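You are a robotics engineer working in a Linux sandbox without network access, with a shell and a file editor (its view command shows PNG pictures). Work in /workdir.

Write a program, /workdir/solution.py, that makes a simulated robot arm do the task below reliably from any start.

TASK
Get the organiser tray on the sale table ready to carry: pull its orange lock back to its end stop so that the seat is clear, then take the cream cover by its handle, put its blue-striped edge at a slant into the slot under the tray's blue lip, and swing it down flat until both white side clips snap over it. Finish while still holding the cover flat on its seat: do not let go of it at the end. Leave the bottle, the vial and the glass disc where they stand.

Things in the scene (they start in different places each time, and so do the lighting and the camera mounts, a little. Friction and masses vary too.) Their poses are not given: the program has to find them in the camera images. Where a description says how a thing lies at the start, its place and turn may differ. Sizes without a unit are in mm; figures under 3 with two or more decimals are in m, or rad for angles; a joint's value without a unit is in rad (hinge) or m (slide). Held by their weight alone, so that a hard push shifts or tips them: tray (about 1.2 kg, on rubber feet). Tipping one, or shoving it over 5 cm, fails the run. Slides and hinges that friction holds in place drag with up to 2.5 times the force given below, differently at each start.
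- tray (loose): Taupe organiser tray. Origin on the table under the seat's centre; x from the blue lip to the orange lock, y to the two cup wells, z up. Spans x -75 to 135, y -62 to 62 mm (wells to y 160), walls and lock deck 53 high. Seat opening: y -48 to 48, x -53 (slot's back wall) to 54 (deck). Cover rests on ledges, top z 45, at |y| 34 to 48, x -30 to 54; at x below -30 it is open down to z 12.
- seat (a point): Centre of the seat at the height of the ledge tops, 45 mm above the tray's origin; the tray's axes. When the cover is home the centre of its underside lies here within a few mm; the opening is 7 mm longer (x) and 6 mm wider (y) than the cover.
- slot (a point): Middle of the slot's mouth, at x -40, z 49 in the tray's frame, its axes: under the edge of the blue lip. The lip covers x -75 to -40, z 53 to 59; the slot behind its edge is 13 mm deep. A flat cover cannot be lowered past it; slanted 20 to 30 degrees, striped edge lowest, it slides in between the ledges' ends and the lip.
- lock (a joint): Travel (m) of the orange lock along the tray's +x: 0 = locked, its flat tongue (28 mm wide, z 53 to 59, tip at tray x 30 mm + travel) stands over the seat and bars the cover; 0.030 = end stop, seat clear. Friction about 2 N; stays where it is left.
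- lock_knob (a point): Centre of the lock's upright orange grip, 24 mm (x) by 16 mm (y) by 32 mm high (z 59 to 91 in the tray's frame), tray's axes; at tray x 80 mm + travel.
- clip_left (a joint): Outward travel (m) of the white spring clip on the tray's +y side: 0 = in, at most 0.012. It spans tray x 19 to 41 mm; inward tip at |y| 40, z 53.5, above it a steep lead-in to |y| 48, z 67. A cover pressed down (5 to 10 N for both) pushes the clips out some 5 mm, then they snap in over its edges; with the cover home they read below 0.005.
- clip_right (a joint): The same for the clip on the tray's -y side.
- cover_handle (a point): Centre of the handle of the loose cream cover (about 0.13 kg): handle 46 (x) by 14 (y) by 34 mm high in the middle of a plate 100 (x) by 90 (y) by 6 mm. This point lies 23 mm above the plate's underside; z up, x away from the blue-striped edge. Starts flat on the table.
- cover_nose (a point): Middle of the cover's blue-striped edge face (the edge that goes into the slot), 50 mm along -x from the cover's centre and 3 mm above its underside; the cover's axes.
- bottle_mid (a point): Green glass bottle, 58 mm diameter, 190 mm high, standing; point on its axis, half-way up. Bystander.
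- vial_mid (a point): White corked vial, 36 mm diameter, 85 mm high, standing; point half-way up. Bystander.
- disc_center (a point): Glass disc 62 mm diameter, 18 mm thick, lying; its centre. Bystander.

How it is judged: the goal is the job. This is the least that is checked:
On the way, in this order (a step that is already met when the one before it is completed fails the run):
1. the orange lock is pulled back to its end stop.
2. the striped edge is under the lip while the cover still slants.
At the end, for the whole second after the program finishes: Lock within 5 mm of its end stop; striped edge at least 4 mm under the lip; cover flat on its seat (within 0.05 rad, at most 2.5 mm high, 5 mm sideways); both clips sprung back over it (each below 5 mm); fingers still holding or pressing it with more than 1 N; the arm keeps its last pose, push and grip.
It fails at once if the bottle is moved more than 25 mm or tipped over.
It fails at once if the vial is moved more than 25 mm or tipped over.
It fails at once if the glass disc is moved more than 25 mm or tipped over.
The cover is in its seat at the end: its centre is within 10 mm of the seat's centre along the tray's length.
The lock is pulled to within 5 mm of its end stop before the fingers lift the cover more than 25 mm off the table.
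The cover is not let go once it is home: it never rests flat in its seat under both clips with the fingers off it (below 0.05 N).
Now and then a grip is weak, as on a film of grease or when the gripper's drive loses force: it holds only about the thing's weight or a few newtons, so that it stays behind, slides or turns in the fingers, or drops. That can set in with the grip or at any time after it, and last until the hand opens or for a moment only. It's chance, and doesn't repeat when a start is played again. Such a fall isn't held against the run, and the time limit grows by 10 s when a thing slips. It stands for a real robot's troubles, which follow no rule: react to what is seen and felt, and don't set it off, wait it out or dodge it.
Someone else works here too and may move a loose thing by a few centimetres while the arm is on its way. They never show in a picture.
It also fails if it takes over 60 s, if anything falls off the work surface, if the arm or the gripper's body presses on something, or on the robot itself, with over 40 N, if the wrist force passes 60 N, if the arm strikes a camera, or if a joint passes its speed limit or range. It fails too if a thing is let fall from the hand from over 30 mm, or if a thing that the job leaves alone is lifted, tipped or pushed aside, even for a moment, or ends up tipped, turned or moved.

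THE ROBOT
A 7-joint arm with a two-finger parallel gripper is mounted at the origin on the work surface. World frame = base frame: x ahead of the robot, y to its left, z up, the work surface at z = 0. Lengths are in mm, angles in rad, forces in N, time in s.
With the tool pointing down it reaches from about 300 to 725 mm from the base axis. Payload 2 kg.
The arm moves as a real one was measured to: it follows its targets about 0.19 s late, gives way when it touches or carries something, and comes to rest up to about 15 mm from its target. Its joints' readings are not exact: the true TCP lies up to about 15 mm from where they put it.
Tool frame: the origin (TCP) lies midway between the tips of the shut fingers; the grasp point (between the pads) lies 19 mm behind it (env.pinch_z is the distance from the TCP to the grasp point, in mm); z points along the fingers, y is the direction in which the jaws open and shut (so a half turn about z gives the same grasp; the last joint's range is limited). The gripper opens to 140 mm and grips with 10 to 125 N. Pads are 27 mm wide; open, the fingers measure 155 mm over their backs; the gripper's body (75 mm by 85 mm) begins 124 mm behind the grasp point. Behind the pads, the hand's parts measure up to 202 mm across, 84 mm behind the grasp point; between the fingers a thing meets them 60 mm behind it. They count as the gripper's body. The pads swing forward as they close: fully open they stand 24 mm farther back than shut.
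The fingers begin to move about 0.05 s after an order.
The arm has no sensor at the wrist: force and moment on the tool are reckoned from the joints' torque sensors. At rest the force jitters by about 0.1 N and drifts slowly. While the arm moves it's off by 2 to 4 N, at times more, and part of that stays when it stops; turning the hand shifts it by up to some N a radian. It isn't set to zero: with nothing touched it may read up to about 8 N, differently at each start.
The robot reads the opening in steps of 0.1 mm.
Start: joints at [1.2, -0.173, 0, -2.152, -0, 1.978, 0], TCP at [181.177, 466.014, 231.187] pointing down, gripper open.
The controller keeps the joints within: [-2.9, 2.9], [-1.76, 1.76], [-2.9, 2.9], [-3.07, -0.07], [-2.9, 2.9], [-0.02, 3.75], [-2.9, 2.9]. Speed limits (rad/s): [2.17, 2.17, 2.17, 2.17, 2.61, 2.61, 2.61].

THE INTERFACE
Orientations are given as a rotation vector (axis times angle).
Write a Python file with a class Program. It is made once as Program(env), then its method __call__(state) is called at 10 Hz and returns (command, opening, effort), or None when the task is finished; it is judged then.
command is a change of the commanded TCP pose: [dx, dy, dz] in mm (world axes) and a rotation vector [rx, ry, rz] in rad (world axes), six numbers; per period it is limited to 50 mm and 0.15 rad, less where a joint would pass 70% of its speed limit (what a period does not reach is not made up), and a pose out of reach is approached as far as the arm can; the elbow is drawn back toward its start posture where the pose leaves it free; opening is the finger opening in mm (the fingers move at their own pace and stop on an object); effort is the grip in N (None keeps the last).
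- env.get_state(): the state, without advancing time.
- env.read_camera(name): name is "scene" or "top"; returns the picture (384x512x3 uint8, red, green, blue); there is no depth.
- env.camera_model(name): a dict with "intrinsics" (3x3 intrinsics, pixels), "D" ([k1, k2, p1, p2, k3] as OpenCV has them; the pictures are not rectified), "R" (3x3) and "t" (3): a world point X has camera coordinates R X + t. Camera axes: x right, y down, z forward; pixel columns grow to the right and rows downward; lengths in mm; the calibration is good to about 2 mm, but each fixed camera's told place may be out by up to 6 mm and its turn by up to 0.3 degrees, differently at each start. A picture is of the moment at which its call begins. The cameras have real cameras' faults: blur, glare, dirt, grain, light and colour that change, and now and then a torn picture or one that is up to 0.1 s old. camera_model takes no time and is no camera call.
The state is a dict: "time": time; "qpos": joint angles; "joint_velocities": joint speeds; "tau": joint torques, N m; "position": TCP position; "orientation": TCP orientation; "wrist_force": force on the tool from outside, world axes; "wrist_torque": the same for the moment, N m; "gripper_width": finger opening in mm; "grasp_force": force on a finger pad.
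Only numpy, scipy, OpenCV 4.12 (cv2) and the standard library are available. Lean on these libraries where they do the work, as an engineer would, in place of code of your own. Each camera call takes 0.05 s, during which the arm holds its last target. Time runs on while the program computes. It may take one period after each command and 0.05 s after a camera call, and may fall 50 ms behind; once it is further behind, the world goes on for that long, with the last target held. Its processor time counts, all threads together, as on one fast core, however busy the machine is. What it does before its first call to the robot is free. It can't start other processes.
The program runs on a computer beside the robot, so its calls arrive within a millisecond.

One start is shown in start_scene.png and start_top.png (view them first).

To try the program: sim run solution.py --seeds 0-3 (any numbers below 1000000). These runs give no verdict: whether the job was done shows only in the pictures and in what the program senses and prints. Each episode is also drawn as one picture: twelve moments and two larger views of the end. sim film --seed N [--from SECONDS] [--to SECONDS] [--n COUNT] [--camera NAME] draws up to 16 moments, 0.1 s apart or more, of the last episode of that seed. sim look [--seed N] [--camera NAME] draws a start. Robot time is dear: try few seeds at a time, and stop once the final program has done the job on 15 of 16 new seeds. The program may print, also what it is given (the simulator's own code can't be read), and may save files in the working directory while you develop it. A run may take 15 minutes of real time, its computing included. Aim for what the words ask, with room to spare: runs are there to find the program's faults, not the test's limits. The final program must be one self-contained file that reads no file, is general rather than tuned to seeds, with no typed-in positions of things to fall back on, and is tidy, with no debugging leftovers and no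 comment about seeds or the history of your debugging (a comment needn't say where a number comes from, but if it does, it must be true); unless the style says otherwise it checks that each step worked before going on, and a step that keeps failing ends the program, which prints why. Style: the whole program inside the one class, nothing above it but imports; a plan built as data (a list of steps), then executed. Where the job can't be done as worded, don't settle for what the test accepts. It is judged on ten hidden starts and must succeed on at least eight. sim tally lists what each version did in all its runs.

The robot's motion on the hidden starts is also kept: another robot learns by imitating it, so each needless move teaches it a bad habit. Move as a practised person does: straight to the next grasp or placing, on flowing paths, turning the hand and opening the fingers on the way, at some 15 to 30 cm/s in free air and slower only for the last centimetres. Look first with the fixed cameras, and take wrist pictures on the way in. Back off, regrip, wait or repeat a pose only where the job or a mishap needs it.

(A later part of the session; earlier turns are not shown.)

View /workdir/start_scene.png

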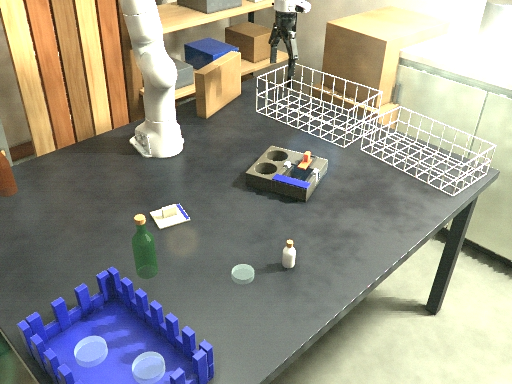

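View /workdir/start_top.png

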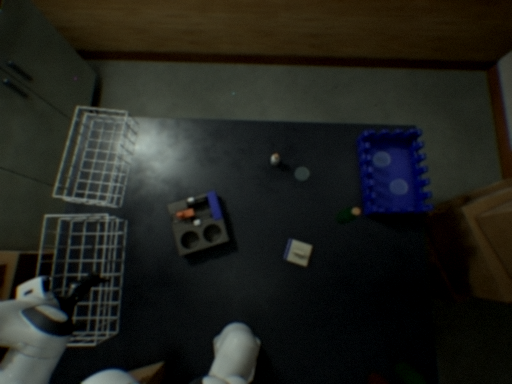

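```bash
cd /workdir; cat > exp1.py <<'E'
import numpy as np, pickle
from scipy.spatial.transform import Rotation as Ro
class Program:
    def __init__(s, env):
        s.env=env; s.log=[]; s.pics=[]; s.g=s.run()
    def __call__(s, st):
        s.st=st
        return next(s.g,None)
    def snap(s,tag):
        s.pics.append((tag,s.env.get_state(),{c:s.env.read_camera(c) for c in('scene','top')}))
    def go(s,p,R,T,op,wait=10):
        p0,R0=s.p.copy(),s.R; n=int(T*10); rv=(R*R0.inv()).as_rotvec()
        for i in range(1,n+1+wait):
            u=min(1,i/n); u=u*u*(3-2*u)
            q=p0+(np.array(p)-p0)*u; Q=Ro.from_rotvec(rv*u)*R0
            c=np.r_[q-s.p,(Q*s.R.inv()).as_rotvec()]
            s.log.append((s.st,s.p.copy(),s.R.as_rotvec())); s.p,s.R=q,Q
            yield c,op,40
    def run(s):
        s.p=s.st['position'].copy(); s.R=Ro.from_rotvec(s.st['orientation'])
        D=lambda yaw,pitch=0: Ro.from_euler('z',yaw,degrees=True)*Ro.from_euler('y',pitch,degrees=True)*Ro.from_euler('x',np.pi)
        s.snap('start')
        yield from s.go([540,240,130],D(90),2,50); s.snap('a')
        for d in ([3,0,0],[3,0,0],[-3,0,0],[-3,0,0],[0,3,0],[0,3,0],[0,0,-3],[0,0,-3],[0,0,6]):
            yield from s.go(s.p+d,s.R,.1,50,6)
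        yield from s.go([540,160,130],D(90,-25),1,14); s.snap('b')
        yield from s.go([540,160,130],D(90,20),1.5,14); s.snap('c')
        yield from s.go([420,-40,130],D(0),2,50); s.snap('d')
        yield from s.go([420,-40,25],D(0),1,0); s.snap('e')
        f0=s.st['wrist_force'][2]
        while s.st['wrist_force'][2]-f0<20 and s.p[2]>-50:
            yield from s.go(s.p+[0,0,-1.5],s.R,.1,0,0)
        yield from s.go(s.p,s.R,.1,0,6); s.snap('f')
        pickle.dump((s.log,s.pics,{c:s.env.camera_model(c) for c in('scene','top')}),open('data/exp1.pkl','wb'))
E
sim run exp1.py --seeds 1; python3 - <<'E'
import pickle,numpy as np,cv2
from scipy.spatial.transform import Rotation as Ro
np.set_printoptions(precision=1,suppress=True,linewidth=200)
log,pics,cams=pickle.load(open('data/exp1.pkl','rb'))
for st,p,r in log: print('%.2f'%st['time'],p,st['position']-p,np.degrees((Ro.from_rotvec(st['orientation'])*Ro.from_rotvec(r).inv()).as_rotvec()),st['wrist_force'],'%.1f'%st['gripper_width'])
def proj(c,X):
    p=c['intrinsics']@(c['R']@np.array(X,float)+c['t']); return (p[:2]/p[2])
for cam in cams:
    ims=[]
    for tag,st,im in pics[:6]:
        u,v=proj(cams[cam],st['position']); 
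        M=np.array([[4,0,280-4*u],[0,4,(440 if cam=='scene' else 300)-4*v]])
        o=cv2.warpAffine(im[cam],M,(560,600),flags=cv2.INTER_CUBIC); cv2.circle(o,(280,440 if cam=='scene' else 300),3,(255,0,0),-1); ims.append(o)
    cv2.imwrite(f'pics/e_{cam}.png',np.vstack([np.hstack(ims[:3]),np.hstack(ims[3:])])[...,::-1])
E
ls pics
```

View /workdir/pics/e_scene.png

View /workdir/pics/e_top.png

```text
seed 1: ran (24.4 s)
  peaks (forces smoothed over 0.04 s; joint_speed as a share of its limit): {'wrist_N': 23.59, 'joint_speed': 0.42}
seed 1 drawn, picture: /workdir/pics/film_27_1.png
1 run
0.00 [180.8 465.  230.3] [0. 0. 0.] [0. 0. 0.] [ 0.1 -3.8 -1.4] 140.0
0.20 [183.4 463.3 229.5] [-2.6  1.6  0.7] [-0.  -0.  -0.2] [ 0.2 -3.7 -1.8] 130.1
0.30 [190.8 458.7 227.5] [-10.    6.1   2.6] [-0.   0.  -0.6] [-0.2 -3.4 -1.4] 105.2
0.40 [202.6 451.3 224.2] [-19.9  11.8   4.9] [-0.1  0.1 -1.3] [-0.8 -2.8 -1.1] 80.1
0.50 [218.1 441.6 219.8] [-29.6  16.9   6.9] [-0.3  0.3 -1.9] [-1.2 -2.1 -0.8] 55.1
0.60 [236.9 429.8 214.6] [-37.   21.    8.6] [-0.6  0.6 -2.4] [-0.7 -2.9 -1.4] 50.0
0.70 [258.4 416.4 208.6] [-41.5  24.6  10. ] [-0.6  0.7 -2.9] [-0.5 -3.  -1.9] 50.0
0.80 [282.  401.6 202. ] [-44.5  27.2  11.2] [-0.6  0.8 -3.3] [-0.8 -2.4 -1.7] 50.0
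0.90 [307.2 385.8 195. ] [-47.2  28.6  12.6] [-0.5  0.8 -3.6] [-0.  -1.5 -1. ] 50.0
1.00 [333.5 369.3 187.6] [-49.8  29.   14.4] [-0.4  0.8 -3.9] [-0.3 -2.2 -0.3] 50.0
1.10 [360.4 352.5 180.1] [-52.1  29.1  16. ] [-0.1  0.9 -4. ] [ 0.4 -3.2 -1.3] 50.0
1.20 [387.2 335.7 172.6] [-53.6  28.9  16.9] [ 0.1  0.9 -4.1] [ 0.8 -2.  -0.2] 50.0
1.30 [413.5 319.2 165.3] [-54.4  27.5  16.1] [ 0.2  0.8 -4.1] [ 0.5 -2.1  0.2] 50.0
1.40 [438.8 303.4 158.3] [-54.6  24.4  14.4] [ 0.2  0.6 -3.9] [ 0.9 -3.2 -0.6] 50.0
1.50 [462.4 288.6 151.7] [-52.9  20.6  13.3] [-0.1  0.4 -3.7] [ 0.8 -2.9 -1. ] 50.0
1.60 [483.9 275.2 145.7] [-50.1  17.   12.7] [-0.3  0.2 -3.4] [ 1.6 -2.1 -1.9] 50.0
1.70 [502.6 263.4 140.4] [-46.6  14.2  11.9] [-0.4  0.2 -3.1] [ 1.3 -2.7 -1.5] 50.0
1.80 [518.2 253.7 136.1] [-41.9  11.1  10.5] [-0.4  0.2 -2.8] [ 0.5 -2.1 -1.6] 50.0
1.90 [529.9 246.3 132.8] [-35.9   7.5   8.6] [-0.5  0.2 -2.4] [ 1.5 -2.8 -1.1] 50.0
2.00 [537.4 241.6 130.7] [-28.4   2.9   6. ] [-0.6  0.3 -1.9] [ 1.7 -2.1 -0.4] 50.0
2.10 [540. 240. 130.] [-19.1  -2.9   2.9] [-0.7  0.3 -1.4] [ 1.7 -2.4 -1.9] 50.0
2.20 [540. 240. 130.] [-11.1  -7.5   0.3] [-0.8  0.3 -1. ] [ 1.5 -2.9 -2.5] 50.0
2.30 [540. 240. 130.] [-7.3 -8.5 -1.1] [-0.8  0.3 -0.8] [ 1.4 -2.2 -2. ] 50.0
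2.40 [540. 240. 130.] [-6.5 -6.9 -1.4] [-0.8  0.3 -0.7] [ 1.2 -2.  -2.1] 50.0
2.50 [540. 240. 130.] [-6.8 -4.8 -1.1] [-0.7  0.3 -0.5] [ 0.8 -1.9 -2.1] 50.0
2.60 [540. 240. 130.] [-6.9 -3.5 -0.9] [-0.6  0.3 -0.4] [ 0.9 -1.8 -2.3] 50.0
2.70 [540. 240. 130.] [-7.  -2.9 -1. ] [-0.5  0.3 -0.4] [ 0.9 -2.  -2.1] 50.0
2.80 [540. 240. 130.] [-7.  -2.8 -1.1] [-0.4  0.4 -0.4] [ 0.9 -1.9 -2.3] 50.0
2.90 [540. 240. 130.] [-7.  -2.6 -1.2] [-0.3  0.4 -0.4] [ 0.8 -1.9 -2.3] 50.0
3.00 [540. 240. 130.] [-7.1 -2.3 -1.3] [-0.2  0.5 -0.4] [ 0.7 -2.  -2.2] 50.0
3.10 [540. 240. 130.] [-7.2 -2.  -1.4] [-0.2  0.5 -0.4] [ 0.7 -1.9 -2. ] 50.0
3.30 [543. 240. 130.] [-10.3  -1.4  -1.5] [-0.   0.6 -0.4] [ 0.8 -2.  -2.1] 50.0
3.40 [543. 240. 130.] [-9.7 -1.3 -1.1] [ 0.   0.5 -0.4] [ 0.6 -1.9 -2. ] 50.0
3.50 [543. 240. 130.] [-8.7 -1.  -0.4] [ 0.1  0.5 -0.5] [ 0.8 -1.6 -2.1] 50.0
3.60 [543. 240. 130.] [-8.2 -0.8 -0.1] [ 0.2  0.4 -0.5] [ 1.1 -1.4 -2.4] 50.0
3.70 [543. 240. 130.] [-8.2 -0.6 -0. ] [ 0.3  0.5 -0.5] [ 1.  -1.5 -2.5] 50.0
3.80 [543. 240. 130.] [-8.3 -0.3 -0.2] [ 0.3  0.5 -0.5] [ 1.  -1.2 -2.6] 50.0
3.90 [543. 240. 130.] [-8.4  0.  -0.3] [ 0.4  0.5 -0.5] [ 0.9 -1.2 -2.4] 50.0
4.00 [546. 240. 130.] [-11.5   0.3  -0.3] [ 0.4  0.6 -0.5] [ 0.8 -1.2 -2.5] 50.0
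4.10 [546. 240. 130.] [-10.8   0.6  -0.1] [ 0.5  0.5 -0.5] [ 0.7 -1.  -2.7] 50.0
4.20 [546. 240. 130.] [-9.4  0.7 -0. ] [ 0.6  0.5 -0.5] [ 0.8 -1.3 -2.5] 50.0
4.30 [546. 240. 130.] [-8.6  0.9 -0.2] [ 0.6  0.5 -0.6] [ 0.7 -1.1 -2.5] 50.0
4.40 [546. 240. 130.] [-8.3  1.  -0.4] [ 0.6  0.5 -0.6] [ 0.5 -1.1 -2.6] 50.0
4.50 [546. 240. 130.] [-8.3  1.1 -0.6] [ 0.6  0.5 -0.5] [ 0.5 -1.3 -2.6] 50.0
4.60 [546. 240. 130.] [-8.2  1.2 -0.6] [ 0.6  0.5 -0.5] [ 0.4 -1.3 -2.7] 50.0
4.70 [543. 240. 130.] [-5.2  1.2 -0.6] [ 0.6  0.5 -0.4] [ 0.3 -1.3 -2.6] 50.0
4.80 [543. 240. 130.] [-5.3  1.4 -0.7] [ 0.6  0.5 -0.4] [ 0.6 -1.2 -2.4] 50.0
4.90 [543. 240. 130.] [-5.6  1.8 -0.7] [ 0.6  0.5 -0.3] [ 0.6 -1.3 -2.3] 50.0
5.00 [543. 240. 130.] [-5.7  2.1 -0.8] [ 0.6  0.6 -0.2] [ 0.6 -1.6 -2.3] 50.0
5.10 [543. 240. 130.] [-5.8  2.2 -0.8] [ 0.6  0.6 -0.2] [ 0.8 -1.5 -2.3] 50.0
5.20 [543. 240. 130.] [-5.8  2.1 -0.9] [ 0.6  0.6 -0.1] [ 0.8 -1.4 -2.1] 50.0
5.30 [543. 240. 130.] [-5.7  2.  -0.9] [ 0.6  0.6 -0.1] [ 0.8 -1.4 -2.1] 50.0
5.40 [540. 240. 130.] [-2.7  1.9 -1. ] [ 0.6  0.6 -0.1] [ 0.8 -1.4 -2. ] 50.0
5.50 [540. 240. 130.] [-2.9  2.1 -1. ] [ 0.6  0.6 -0. ] [ 0.8 -1.6 -1.9] 50.0
5.60 [540. 240. 130.] [-3.1  2.6 -1.1] [0.6 0.6 0. ] [ 0.7 -1.4 -2. ] 50.0
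5.70 [540. 240. 130.] [-3.2  2.9 -1.1] [0.6 0.6 0.1] [ 0.7 -1.5 -1.9] 50.0
5.80 [540. 240. 130.] [-3.3  3.  -1.1] [0.6 0.6 0.1] [ 0.7 -1.6 -1.8] 50.0
5.90 [540. 240. 130.] [-3.3  2.9 -1.2] [0.6 0.6 0.1] [ 0.6 -1.6 -1.8] 50.0
6.00 [540. 240. 130.] [-3.2  2.8 -1.2] [0.6 0.6 0.2] [ 0.5 -1.6 -1.7] 50.0
6.10 [540. 243. 130.] [-3.3 -0.2 -1.2] [0.6 0.6 0.2] [ 0.6 -1.6 -1.8] 50.0
6.20 [540. 243. 130.] [-3.6  0.4 -1.2] [0.6 0.6 0.2] [ 0.4 -1.6 -1.8] 50.0
6.30 [540. 243. 130.] [-4.1  1.6 -1.3] [0.7 0.6 0.3] [ 0.2 -1.4 -1.9] 50.0
6.40 [540. 243. 130.] [-4.5  2.4 -1.3] [0.7 0.6 0.4] [ 0.  -1.5 -1.8] 50.0
6.50 [540. 243. 130.] [-4.6  2.6 -1.3] [0.7 0.6 0.4] [ 0.2 -1.6 -1.9] 50.0
6.60 [540. 243. 130.] [-4.5  2.5 -1.3] [0.7 0.6 0.4] [ 0.3 -1.5 -1.9] 50.0
6.70 [540. 243. 130.] [-4.5  2.3 -1.4] [0.7 0.6 0.4] [ 0.3 -1.5 -1.8] 50.0
6.80 [540. 246. 130.] [-4.4 -0.8 -1.4] [0.7 0.6 0.4] [ 0.4 -1.5 -1.8] 50.0
6.90 [540. 246. 130.] [-4.7 -0.2 -1.4] [0.7 0.7 0.4] [ 0.5 -1.6 -1.9] 50.0
7.00 [540. 246. 130.] [-5.3  1.  -1.4] [0.7 0.7 0.4] [ 1.  -1.4 -1.6] 50.0
7.10 [540. 246. 130.] [-5.7  1.9 -1.4] [0.7 0.7 0.4] [ 1.  -1.7 -1.8] 50.0
7.20 [540. 246. 130.] [-5.8  2.1 -1.4] [0.7 0.7 0.4] [ 0.9 -1.8 -1.6] 50.0
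7.30 [540. 246. 130.] [-5.8  2.  -1.4] [0.7 0.7 0.4] [ 0.9 -1.8 -1.7] 50.0
7.40 [540. 246. 130.] [-5.6  1.7 -1.4] [0.7 0.7 0.4] [ 0.9 -1.9 -1.6] 50.0
7.50 [540. 246. 127.] [-5.6  1.6  1.5] [0.7 0.7 0.4] [ 0.7 -1.7 -1.5] 50.0
7.60 [540. 246. 127.] [-5.6  1.6  1.5] [0.7 0.7 0.4] [ 0.7 -1.7 -1.5] 50.0
7.70 [540. 246. 127.] [-5.7  1.6  1.3] [0.6 0.7 0.4] [ 0.9 -1.8 -1.5] 50.0
7.80 [540. 246. 127.] [-5.8  1.6  1. ] [0.6 0.7 0.4] [ 0.9 -1.8 -1.2] 50.0
7.90 [540. 246. 127.] [-5.8  1.6  0.9] [0.6 0.7 0.4] [ 0.9 -1.8 -1.3] 50.0
8.00 [540. 246. 127.] [-5.8  1.6  0.9] [0.6 0.7 0.4] [ 1.  -1.8 -1.2] 50.0
8.10 [540. 246. 127.] [-5.8  1.5  0.9] [0.6 0.7 0.4] [ 1.  -1.8 -1.2] 50.0
8.20 [540. 246. 124.] [-5.8  1.5  3.8] [0.6 0.7 0.4] [ 1.  -1.8 -1.1] 50.0
8.30 [540. 246. 124.] [-6.   1.5  3.4] [0.6 0.8 0.4] [ 0.9 -1.9 -0.9] 50.0
8.40 [540. 246. 124.] [-6.3  1.3  2.3] [0.6 0.9 0.4] [ 1.  -1.9 -0.9] 50.0
8.50 [540. 246. 124.] [-6.6  1.1  1.4] [0.5 0.9 0.4] [ 0.9 -1.8 -0.9] 50.0
8.60 [540. 246. 124.] [-6.7  1.1  1. ] [0.5 1.  0.4] [ 0.8 -1.7 -0.9] 50.0
8.70 [540. 246. 124.] [-6.7  1.1  1. ] [0.5 1.  0.4] [ 0.8 -1.8 -0.8] 50.0
8.80 [540. 246. 124.] [-6.7  1.1  1. ] [0.5 1.  0.4] [ 0.7 -1.7 -0.8] 50.0
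8.90 [540. 246. 130.] [-6.7  1.1 -5. ] [0.5 1.  0.4] [ 0.8 -1.7 -0.7] 50.0
9.00 [540. 246. 130.] [-6.6  1.1 -4.9] [0.5 1.  0.4] [ 0.6 -1.8 -0.9] 50.0
9.10 [540. 246. 130.] [-6.2  1.3 -4.5] [0.5 0.9 0.4] [ 0.8 -2.  -1. ] 50.0
9.20 [540. 246. 130.] [-5.9  1.5 -4.2] [0.5 0.9 0.4] [ 0.8 -2.1 -0.8] 50.0
9.30 [540. 246. 130.] [-5.8  1.5 -4.1] [0.5 0.9 0.4] [ 0.7 -2.  -0.9] 50.0
9.40 [540. 246. 130.] [-5.8  1.5 -4.1] [0.5 0.9 0.4] [ 0.7 -2.  -0.9] 50.0
9.50 [540. 246. 130.] [-5.8  1.5 -4.1] [0.5 0.9 0.4] [ 0.7 -2.  -0.9] 50.0
9.60 [540.  243.6 130. ] [-5.8  3.9 -4.1] [-0.2  0.9  0.4] [ 0.7 -1.8 -0.9] 40.1
9.70 [540.  237.1 130. ] [-5.3  9.3 -4.1] [-2.1  0.9  0.3] [ 0.6 -1.  -0.7] 15.8
9.80 [540.  227.4 130. ] [-2.7 15.4 -4.1] [-4.6  0.8 -0. ] [-0.3 -0.8 -0.3] 14.0
9.90 [540.  215.7 130. ] [ 0.1 22.7 -4.7] [-6.3  0.9 -0.1] [-0.2 -0.  -1.4] 14.0
10.00 [540. 203. 130.] [ 1.9 27.  -5.6] [-7.3  1.1 -0.1] [ 1.  -0.8 -2.2] 14.0
10.10 [540.  190.3 130. ] [ 3.  26.6 -6.1] [-7.6  1.4 -0.1] [ 2.1 -1.7 -1.6] 14.0
10.20 [540.  178.6 130. ] [ 3.2 22.6 -5.9] [-7.4  1.6 -0.1] [ 3.1 -2.2 -1.8] 14.0
10.30 [540.  168.9 130. ] [ 3.  16.7 -5.4] [-6.5  1.6 -0.2] [ 2.4 -3.3 -2.6] 14.0
10.40 [540.  162.4 130. ] [ 3.9  9.5 -5.3] [-5.2  1.2 -0.4] [ 1.9 -4.  -2.1] 14.0
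10.50 [540. 160. 130.] [ 5.2  1.  -6.1] [-3.5  0.7 -0.6] [ 2.5 -3.1 -1.9] 14.0
10.60 [540. 160. 130.] [ 5.9 -5.7 -7.3] [-2.1  0.4 -0.7] [ 2.3 -3.4 -3. ] 14.0
10.70 [540. 160. 130.] [ 5.8 -7.7 -8. ] [-1.4  0.2 -0.7] [ 2.  -3.3 -2.9] 14.0
10.80 [540. 160. 130.] [ 5.7 -6.6 -7.9] [-1.2  0.2 -0.6] [ 2.4 -3.1 -2.6] 14.0
10.90 [540. 160. 130.] [ 5.4 -4.9 -7.6] [-1.2  0.2 -0.5] [ 2.6 -3.1 -2.6] 14.0
11.00 [540. 160. 130.] [ 5.1 -3.7 -7.3] [-1.2  0.1 -0.4] [ 2.6 -3.2 -2.8] 14.0
11.10 [540. 160. 130.] [ 5.  -2.8 -7.2] [-1.1  0.1 -0.3] [ 2.6 -3.1 -3. ] 14.0
11.20 [540. 160. 130.] [ 4.9 -2.4 -7.1] [-1.1  0.1 -0.3] [ 2.7 -3.3 -3. ] 14.0
11.30 [540. 160. 130.] [ 4.9 -2.3 -7.1] [-1.1  0.1 -0.3] [ 2.6 -3.4 -3.1] 14.0
11.40 [540. 160. 130.] [ 4.9 -2.4 -7.1] [-1.1  0.1 -0.3] [ 2.7 -3.4 -3. ] 14.0
11.50 [540. 160. 130.] [ 4.9 -2.5 -7.1] [-1.1  0.1 -0.3] [ 2.7 -3.5 -3. ] 14.0
11.70 [540. 160. 130.] [ 4.9 -2.4 -7. ] [-0.5  0.1 -0.3] [ 2.7 -3.6 -3.1] 14.0
11.80 [540. 160. 130.] [ 4.8 -1.8 -6.8] [ 1.2  0.1 -0.3] [ 2.6 -3.9 -3.3] 14.0
11.90 [540. 160. 130.] [ 4.1  0.2 -6.3] [3.5 0.1 0. ] [ 2.8 -4.3 -3.1] 14.0
12.00 [540. 160. 130.] [ 1.6  0.1 -6.5] [5.5 0.4 0.3] [ 3.2 -4.5 -3.2] 14.0
12.10 [540. 160. 130.] [-2.2 -1.1 -6.8] [6.9 0.9 0.5] [ 2.9 -4.5 -2.8] 14.0
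12.20 [540. 160. 130.] [-5.1 -1.7 -6.3] [7.9 1.2 0.5] [ 2.8 -3.9 -2.6] 14.0
12.30 [540. 160. 130.] [-6.5 -1.3 -5.4] [8.5 1.3 0.6] [ 2.3 -3.7 -1.2] 14.0
12.40 [540. 160. 130.] [-6.2  0.1 -4.4] [8.8 1.  0.6] [ 2.2 -3.7 -1.7] 14.0
12.50 [540. 160. 130.] [-5.3  2.1 -2.6] [9.  0.3 0.6] [ 1.4 -2.7 -0.3] 14.0
12.60 [540. 160. 130.] [-6.5  3.7 -1.1] [ 9.  -0.   0.7] [ 1.3 -1.8 -0.1] 14.0
12.70 [540. 160. 130.] [-8.   4.5 -0.3] [ 8.7 -0.1  0.8] [ 1.1 -1.3  0.2] 14.0
12.80 [540. 160. 130.] [-8.8  4.6 -0.3] [ 8.  -0.1  0.8] [ 0.8 -1.4 -0.3] 14.0
12.90 [540. 160. 130.] [-8.9  4.5 -1. ] [ 7.  -0.   0.8] [ 2.  -0.9 -0.6] 14.0
13.00 [540. 160. 130.] [-8.3  4.6 -2.2] [5.6 0.  0.8] [ 1.7 -1.8 -0.2] 14.0
13.10 [540. 160. 130.] [-7.5  5.2 -3.5] [3.9 0.1 0.7] [ 1.4 -0.9 -0.3] 14.0
13.20 [540. 160. 130.] [-6.5  6.2 -4.7] [2.6 0.1 0.7] [ 0.9 -1.1 -0.2] 14.0
13.30 [540. 160. 130.] [-5.5  6.9 -5.4] [2.  0.1 0.7] [ 1.3 -0.7 -0.1] 14.0
13.40 [540. 160. 130.] [-4.5  6.5 -5.3] [1.8 0.1 0.6] [ 1.4 -1.1 -0.1] 14.0
13.50 [540. 160. 130.] [-3.7  5.3 -4.7] [1.8 0.1 0.5] [ 1.5 -0.6  0.2] 14.0
13.60 [540. 160. 130.] [-3.   4.4 -4.3] [1.7 0.  0.4] [ 1.6 -0.8 -0.1] 14.0
13.70 [540. 160. 130.] [-2.8  4.  -4.1] [ 1.7 -0.   0.3] [ 1.5 -0.6 -0.3] 14.0
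13.80 [540. 160. 130.] [-2.7  4.  -4. ] [ 1.6 -0.   0.3] [ 1.6 -0.5 -0.4] 14.0
13.90 [540. 160. 130.] [-2.7  4.  -3.9] [ 1.6 -0.1  0.4] [ 1.5 -0.4 -0.5] 14.0
14.00 [540. 160. 130.] [-2.7  4.  -3.9] [ 1.6 -0.1  0.4] [ 1.5 -0.4 -0.5] 14.0
14.10 [540. 160. 130.] [-2.6  3.8 -3.8] [ 1.5 -0.1  0.4] [ 1.4 -0.3 -0.6] 14.0
14.30 [539.1 158.6 130. ] [-1.6  5.  -3.7] [ 1.3 -0.   1. ] [ 1.5 -0.2 -0.5] 24.0
14.40 [536.6 154.4 130. ] [ 1.1  8.5 -3.7] [1.  0.2 2.7] [ 1.2  0.  -0.5] 48.2
14.50 [532.7 147.8 130. ] [ 5.8 12.8 -3.6] [0.4 0.5 4.8] [ 0.9  0.5 -1. ] 50.0
14.60 [527.5 139.2 130. ] [12.2 16.5 -3.6] [-0.4  0.6  6.8] [ 1.9  0.8 -0.7] 50.0
14.70 [521.2 128.8 130. ] [17.9 19.9 -4.6] [-1.2  1.   8.5] [ 2.2  0.3 -0.6] 50.0
14.80 [514.1 116.8 130. ] [21.  22.6 -5.8] [-1.9  1.6 10. ] [ 2.2 -0.4 -0.8] 50.0
14.90 [506.2 103.7 130. ] [22.1 24.3 -5.8] [-2.5  2.2 11.1] [ 1.3  0.1 -1.2] 50.0
15.00 [497.8  89.6 130. ] [22.3 24.9 -4.6] [-3.   2.9 12. ] [ 1.6 -2.2 -0.7] 50.0
15.10 [489.   74.9 130. ] [23.1 25.2 -3.2] [-3.2  3.2 12.7] [ 0.4 -3.1  0. ] 50.0
15.20 [480.  60. 130.] [24.1 24.8 -2.2] [-3.3  3.4 13.2] [ 0.8 -2.4 -1.3] 50.0
15.30 [471.  45. 130.] [24.4 23.8 -1.7] [-3.4  3.5 13.4] [-0.2 -2.1 -1.5] 50.0
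15.40 [462.2  30.4 130. ] [24.1 22.5 -1.6] [-3.3  3.5 13.4] [-0.1 -2.7 -0.8] 50.0
15.50 [453.8  16.3 130. ] [23.2 20.9 -1.6] [-3.3  3.5 13.1] [-0.1 -3.8 -1. ] 50.0
15.60 [445.9   3.2 130. ] [21.7 19.  -1.7] [-3.1  3.5 12.5] [-1.9 -4.  -1.4] 50.0
15.70 [438.8  -8.8 130. ] [19.6 16.8 -1.7] [-2.9  3.4 11.7] [-2.8 -3.9 -1.1] 50.0
15.80 [432.5 -19.2 130. ] [17.1 14.3 -1.6] [-2.7  3.2 10.7] [-3.  -3.4 -1.6] 50.0
15.90 [427.3 -27.8 130. ] [14.1 11.5 -1.6] [-2.4  2.9  9.4] [-4.1 -3.4 -2.3] 50.0
16.00 [423.4 -34.4 130. ] [10.7  8.4 -1.6] [-2.1  2.6  7.8] [-4.2 -4.4 -0.8] 50.0
16.10 [420.9 -38.6 130. ] [ 7.   4.9 -1.5] [-1.7  2.3  6. ] [-4.4 -4.8 -0.6] 50.0
16.20 [420. -40. 130.] [ 3.   1.  -1.3] [-1.3  1.8  3.9] [-4.8 -4.1 -0.8] 50.0
16.30 [420. -40. 130.] [-0.2 -2.2 -1.2] [-0.9  1.5  2.2] [-4.7 -3.3 -1. ] 50.0
16.40 [420. -40. 130.] [-2.  -3.4 -1.1] [-0.7  1.2  1.4] [-4.6 -3.8 -1. ] 50.0
16.50 [420. -40. 130.] [-2.5 -3.2 -1.1] [-0.5  1.1  1.1] [-4.5 -3.7 -1. ] 50.0
16.60 [420. -40. 130.] [-2.4 -2.5 -1.3] [-0.5  1.1  1. ] [-4.5 -3.6 -1. ] 50.0
16.70 [420. -40. 130.] [-2.4 -1.9 -1.2] [-0.5  1.1  0.9] [-4.8 -3.7 -0.8] 50.0
16.80 [420. -40. 130.] [-2.4 -1.5 -1.2] [-0.5  1.1  0.9] [-4.8 -3.8 -0.8] 50.0
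16.90 [420. -40. 130.] [-2.4 -1.5 -1.1] [-0.5  1.1  0.8] [-4.8 -3.8 -0.8] 50.0
17.00 [420. -40. 130.] [-2.4 -1.5 -1. ] [-0.5  1.1  0.7] [-4.9 -3.8 -0.8] 50.0
17.10 [420. -40. 130.] [-2.4 -1.5 -1. ] [-0.5  1.1  0.6] [-4.9 -3.8 -0.8] 50.0
17.20 [420. -40. 130.] [-2.5 -1.5 -0.9] [-0.5  1.   0.6] [-4.9 -3.7 -0.8] 50.0
17.40 [420.  -40.  127.1] [-2.5 -1.5  2.1] [-0.5  1.   0.4] [-4.9 -3.8 -0.8] 40.1
17.50 [420.  -40.  119.1] [-2.4 -1.4  9.5] [-0.5  1.   0.4] [-4.7 -3.8 -0.4] 15.2
17.60 [420.  -40.  107.3] [-2.4 -1.  18.9] [-0.5  0.7  0.3] [-4.7 -3.4  0.3] 0.1
17.70 [420. -40.  93.] [-2.8 -0.6 27.2] [-0.5  0.5  0.3] [-5.  -3.  -0.3] 0.0
17.80 [420.  -40.   77.5] [-3.3 -0.2 32.5] [-0.4  0.3  0.2] [-5.  -2.4  0.9] 0.0
17.90 [420. -40.  62.] [-3.8  0.  34.2] [-0.4  0.2  0. ] [-4.3 -2.8  0.2] 0.0
18.00 [420.  -40.   47.7] [-4.3  0.3 32.7] [-0.5  0.3 -0.1] [-5.1 -3.2 -0.5] 0.0
18.10 [420.  -40.   35.9] [-4.7  0.4 28.6] [-0.5  0.3 -0.2] [-4.3 -3.4 -1. ] 0.0
18.20 [420.  -40.   27.9] [-5.1  0.5 22. ] [-0.5  0.5 -0.2] [-3.9 -4.4 -0.4] 0.0
18.30 [420. -40.  25.] [-5.3  0.4 13. ] [-0.5  0.6 -0.3] [-3.8 -4.2 -1.1] 0.0
18.40 [420. -40.  25.] [-5.5  0.2  4.8] [-0.5  0.8 -0.3] [-4.3 -4.1 -0.7] 0.0
18.50 [420. -40.  25.] [-5.5  0.   0.8] [-0.6  0.9 -0.3] [-5.  -3.9 -0.7] 0.0
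18.60 [420. -40.  25.] [-5.5 -0.  -0. ] [-0.6  0.9 -0.3] [-5.1 -3.9 -0.3] 0.0
18.70 [420. -40.  25.] [-5.1 -0.1  0.1] [-0.6  0.8 -0.3] [-4.9 -3.9 -0.5] 0.0
18.80 [420. -40.  25.] [-5.1 -0.1  0.1] [-0.6  0.8 -0.3] [-4.9 -4.  -0.5] 0.0
18.90 [420. -40.  25.] [-5.  -0.1  0.1] [-0.6  0.8 -0.3] [-4.9 -4.1 -0.4] 0.0
19.00 [420. -40.  25.] [-5.  -0.1  0.1] [-0.6  0.8 -0.3] [-4.9 -4.1 -0.5] 0.0
19.10 [420. -40.  25.] [-5.  -0.1  0.2] [-0.6  0.8 -0.3] [-4.8 -4.1 -0.5] 0.0
19.20 [420. -40.  25.] [-5.  -0.1  0.2] [-0.6  0.8 -0.3] [-4.9 -4.1 -0.4] 0.0
19.30 [420. -40.  25.] [-5.  -0.1  0.2] [-0.6  0.8 -0.3] [-4.9 -4.1 -0.5] 0.0
19.50 [420.  -40.   23.5] [-5.  -0.1  1.7] [-0.6  0.8 -0.3] [-4.9 -4.2 -0.4] 0.0
19.60 [420. -40.  22.] [-4.8 -0.1  3.2] [-0.6  0.8 -0.3] [-4.9 -4.2 -0.5] 0.0
19.70 [420.  -40.   20.5] [-4.4 -0.1  4.8] [-0.6  0.7 -0.3] [-5.2 -4.3 -0.4] 0.0
19.80 [420. -40.  19.] [-4.  -0.   6.1] [-0.5  0.6 -0.3] [-5.1 -4.4 -0.6] 0.0
19.90 [420.  -40.   17.5] [-3.7 -0.   6.6] [-0.5  0.6 -0.3] [-5.1 -4.5 -0.7] 0.0
20.00 [420. -40.  16.] [-3.7 -0.1  6.6] [-0.5  0.6 -0.3] [-5.  -4.4 -0.7] 0.0
20.10 [420.  -40.   14.5] [-3.7 -0.1  6.5] [-0.5  0.6 -0.3] [-5.1 -4.4 -1. ] 0.0
20.20 [420. -40.  13.] [-3.8 -0.1  6.3] [-0.5  0.6 -0.3] [-5.  -4.2 -0.5] 0.0
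20.30 [420.  -40.   11.5] [-3.8 -0.1  6.2] [-0.5  0.7 -0.3] [-5.1 -4.4 -1.1] 0.0
20.40 [420. -40.  10.] [-3.7 -0.1  6.2] [-0.5  0.7 -0.3] [-5.  -4.1 -1.2] 0.0
20.50 [420.  -40.    8.5] [-3.7 -0.1  6.2] [-0.5  0.7 -0.3] [-4.8 -4.3 -1.2] 0.0
20.60 [420. -40.   7.] [-3.7 -0.1  6.2] [-0.5  0.7 -0.3] [-4.7 -4.6 -0.8] 0.0
20.70 [420.  -40.    5.5] [-3.7 -0.1  6.3] [-0.5  0.7 -0.3] [-4.6 -4.8 -0.4] 0.0
20.80 [420. -40.   4.] [-3.6 -0.1  6.3] [-0.5  0.7 -0.3] [-4.8 -5.  -0.3] 0.0
20.90 [420.  -40.    2.5] [-3.6 -0.1  6.3] [-0.5  0.7 -0.3] [-4.8 -5.1 -0.8] 0.0
21.00 [420. -40.   1.] [-3.6 -0.1  6.3] [-0.5  0.7 -0.3] [-4.6 -4.7 -0.6] 0.0
21.10 [420.  -40.   -0.5] [-3.6 -0.1  6.3] [-0.5  0.7 -0.3] [-4.5 -5.  -0.6] 0.0
21.20 [420. -40.  -2.] [-3.5 -0.1  6.9] [-0.5  0.6 -0.3] [-7.4 -4.8  4.5] 0.0
21.30 [420.  -40.   -3.5] [-3.6 -0.1  8.3] [-0.5  0.6 -0.3] [-6.9 -4.7  6.5] 0.0
21.40 [420. -40.  -5.] [-3.6 -0.1  9.8] [-0.5  0.6 -0.3] [-6.9 -4.8  6.2] 0.0
21.50 [420.  -40.   -6.5] [-3.6 -0.1 11.3] [-0.5  0.6 -0.3] [-7.  -4.8  6.5] 0.0
21.60 [420. -40.  -8.] [-3.6 -0.1 12.8] [-0.5  0.6 -0.3] [-7.5 -4.8  8.3] 0.0
21.70 [420.  -40.   -9.5] [-3.6 -0.1 14.3] [-0.5  0.6 -0.3] [-8.2 -4.8 10.1] 0.0
21.80 [420. -40. -11.] [-3.6 -0.1 15.8] [-0.5  0.6 -0.3] [-8.7 -4.7 11.8] 0.0
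21.90 [420.  -40.  -12.5] [-3.6 -0.1 17.2] [-0.5  0.6 -0.3] [-9.3 -4.6 13.5] 0.0
22.00 [420. -40. -14.] [-3.6 -0.1 18.7] [-0.5  0.6 -0.3] [-9.9 -4.6 15.1] 0.0
22.10 [420.  -40.  -15.5] [-3.6 -0.1 20.2] [-0.5  0.6 -0.3] [-10.5  -4.6  16.7] 0.0
22.20 [420. -40. -17.] [-3.6 -0.1 21.7] [-0.5  0.6 -0.3] [-11.1  -4.6  18.4] 0.0
22.30 [420.  -40.  -18.5] [-3.6 -0.1 23.1] [-0.5  0.6 -0.3] [-11.7  -4.5  20. ] 0.0
22.40 [420.  -40.  -18.5] [-3.6 -0.1 23.1] [-0.5  0.6 -0.3] [-12.2  -4.4  21.4] 0.0
22.50 [420.  -40.  -18.5] [-3.6 -0.1 23.1] [-0.5  0.6 -0.3] [-12.2  -4.4  21.4] 0.0
22.60 [420.  -40.  -18.5] [-3.6 -0.1 23.1] [-0.5  0.6 -0.3] [-12.2  -4.4  21.5] 0.0
22.70 [420.  -40.  -18.5] [-3.6 -0.1 23.1] [-0.5  0.6 -0.3] [-12.2  -4.5  21.4] 0.0
22.80 [420.  -40.  -18.5] [-3.6 -0.1 23.1] [-0.5  0.6 -0.3] [-12.2  -4.4  21.4] 0.0
22.90 [420.  -40.  -18.5] [-3.6 -0.1 23.1] [-0.5  0.6 -0.3] [-12.1  -4.4  21.3] 0.0
e_scene.png
e_top.png
film_27_1.png
look_1.png
look_2.png
look_3.png
sheet_scene0.png
sheet_scene1.png
sheet_top0.png
sheet_top1.png
```

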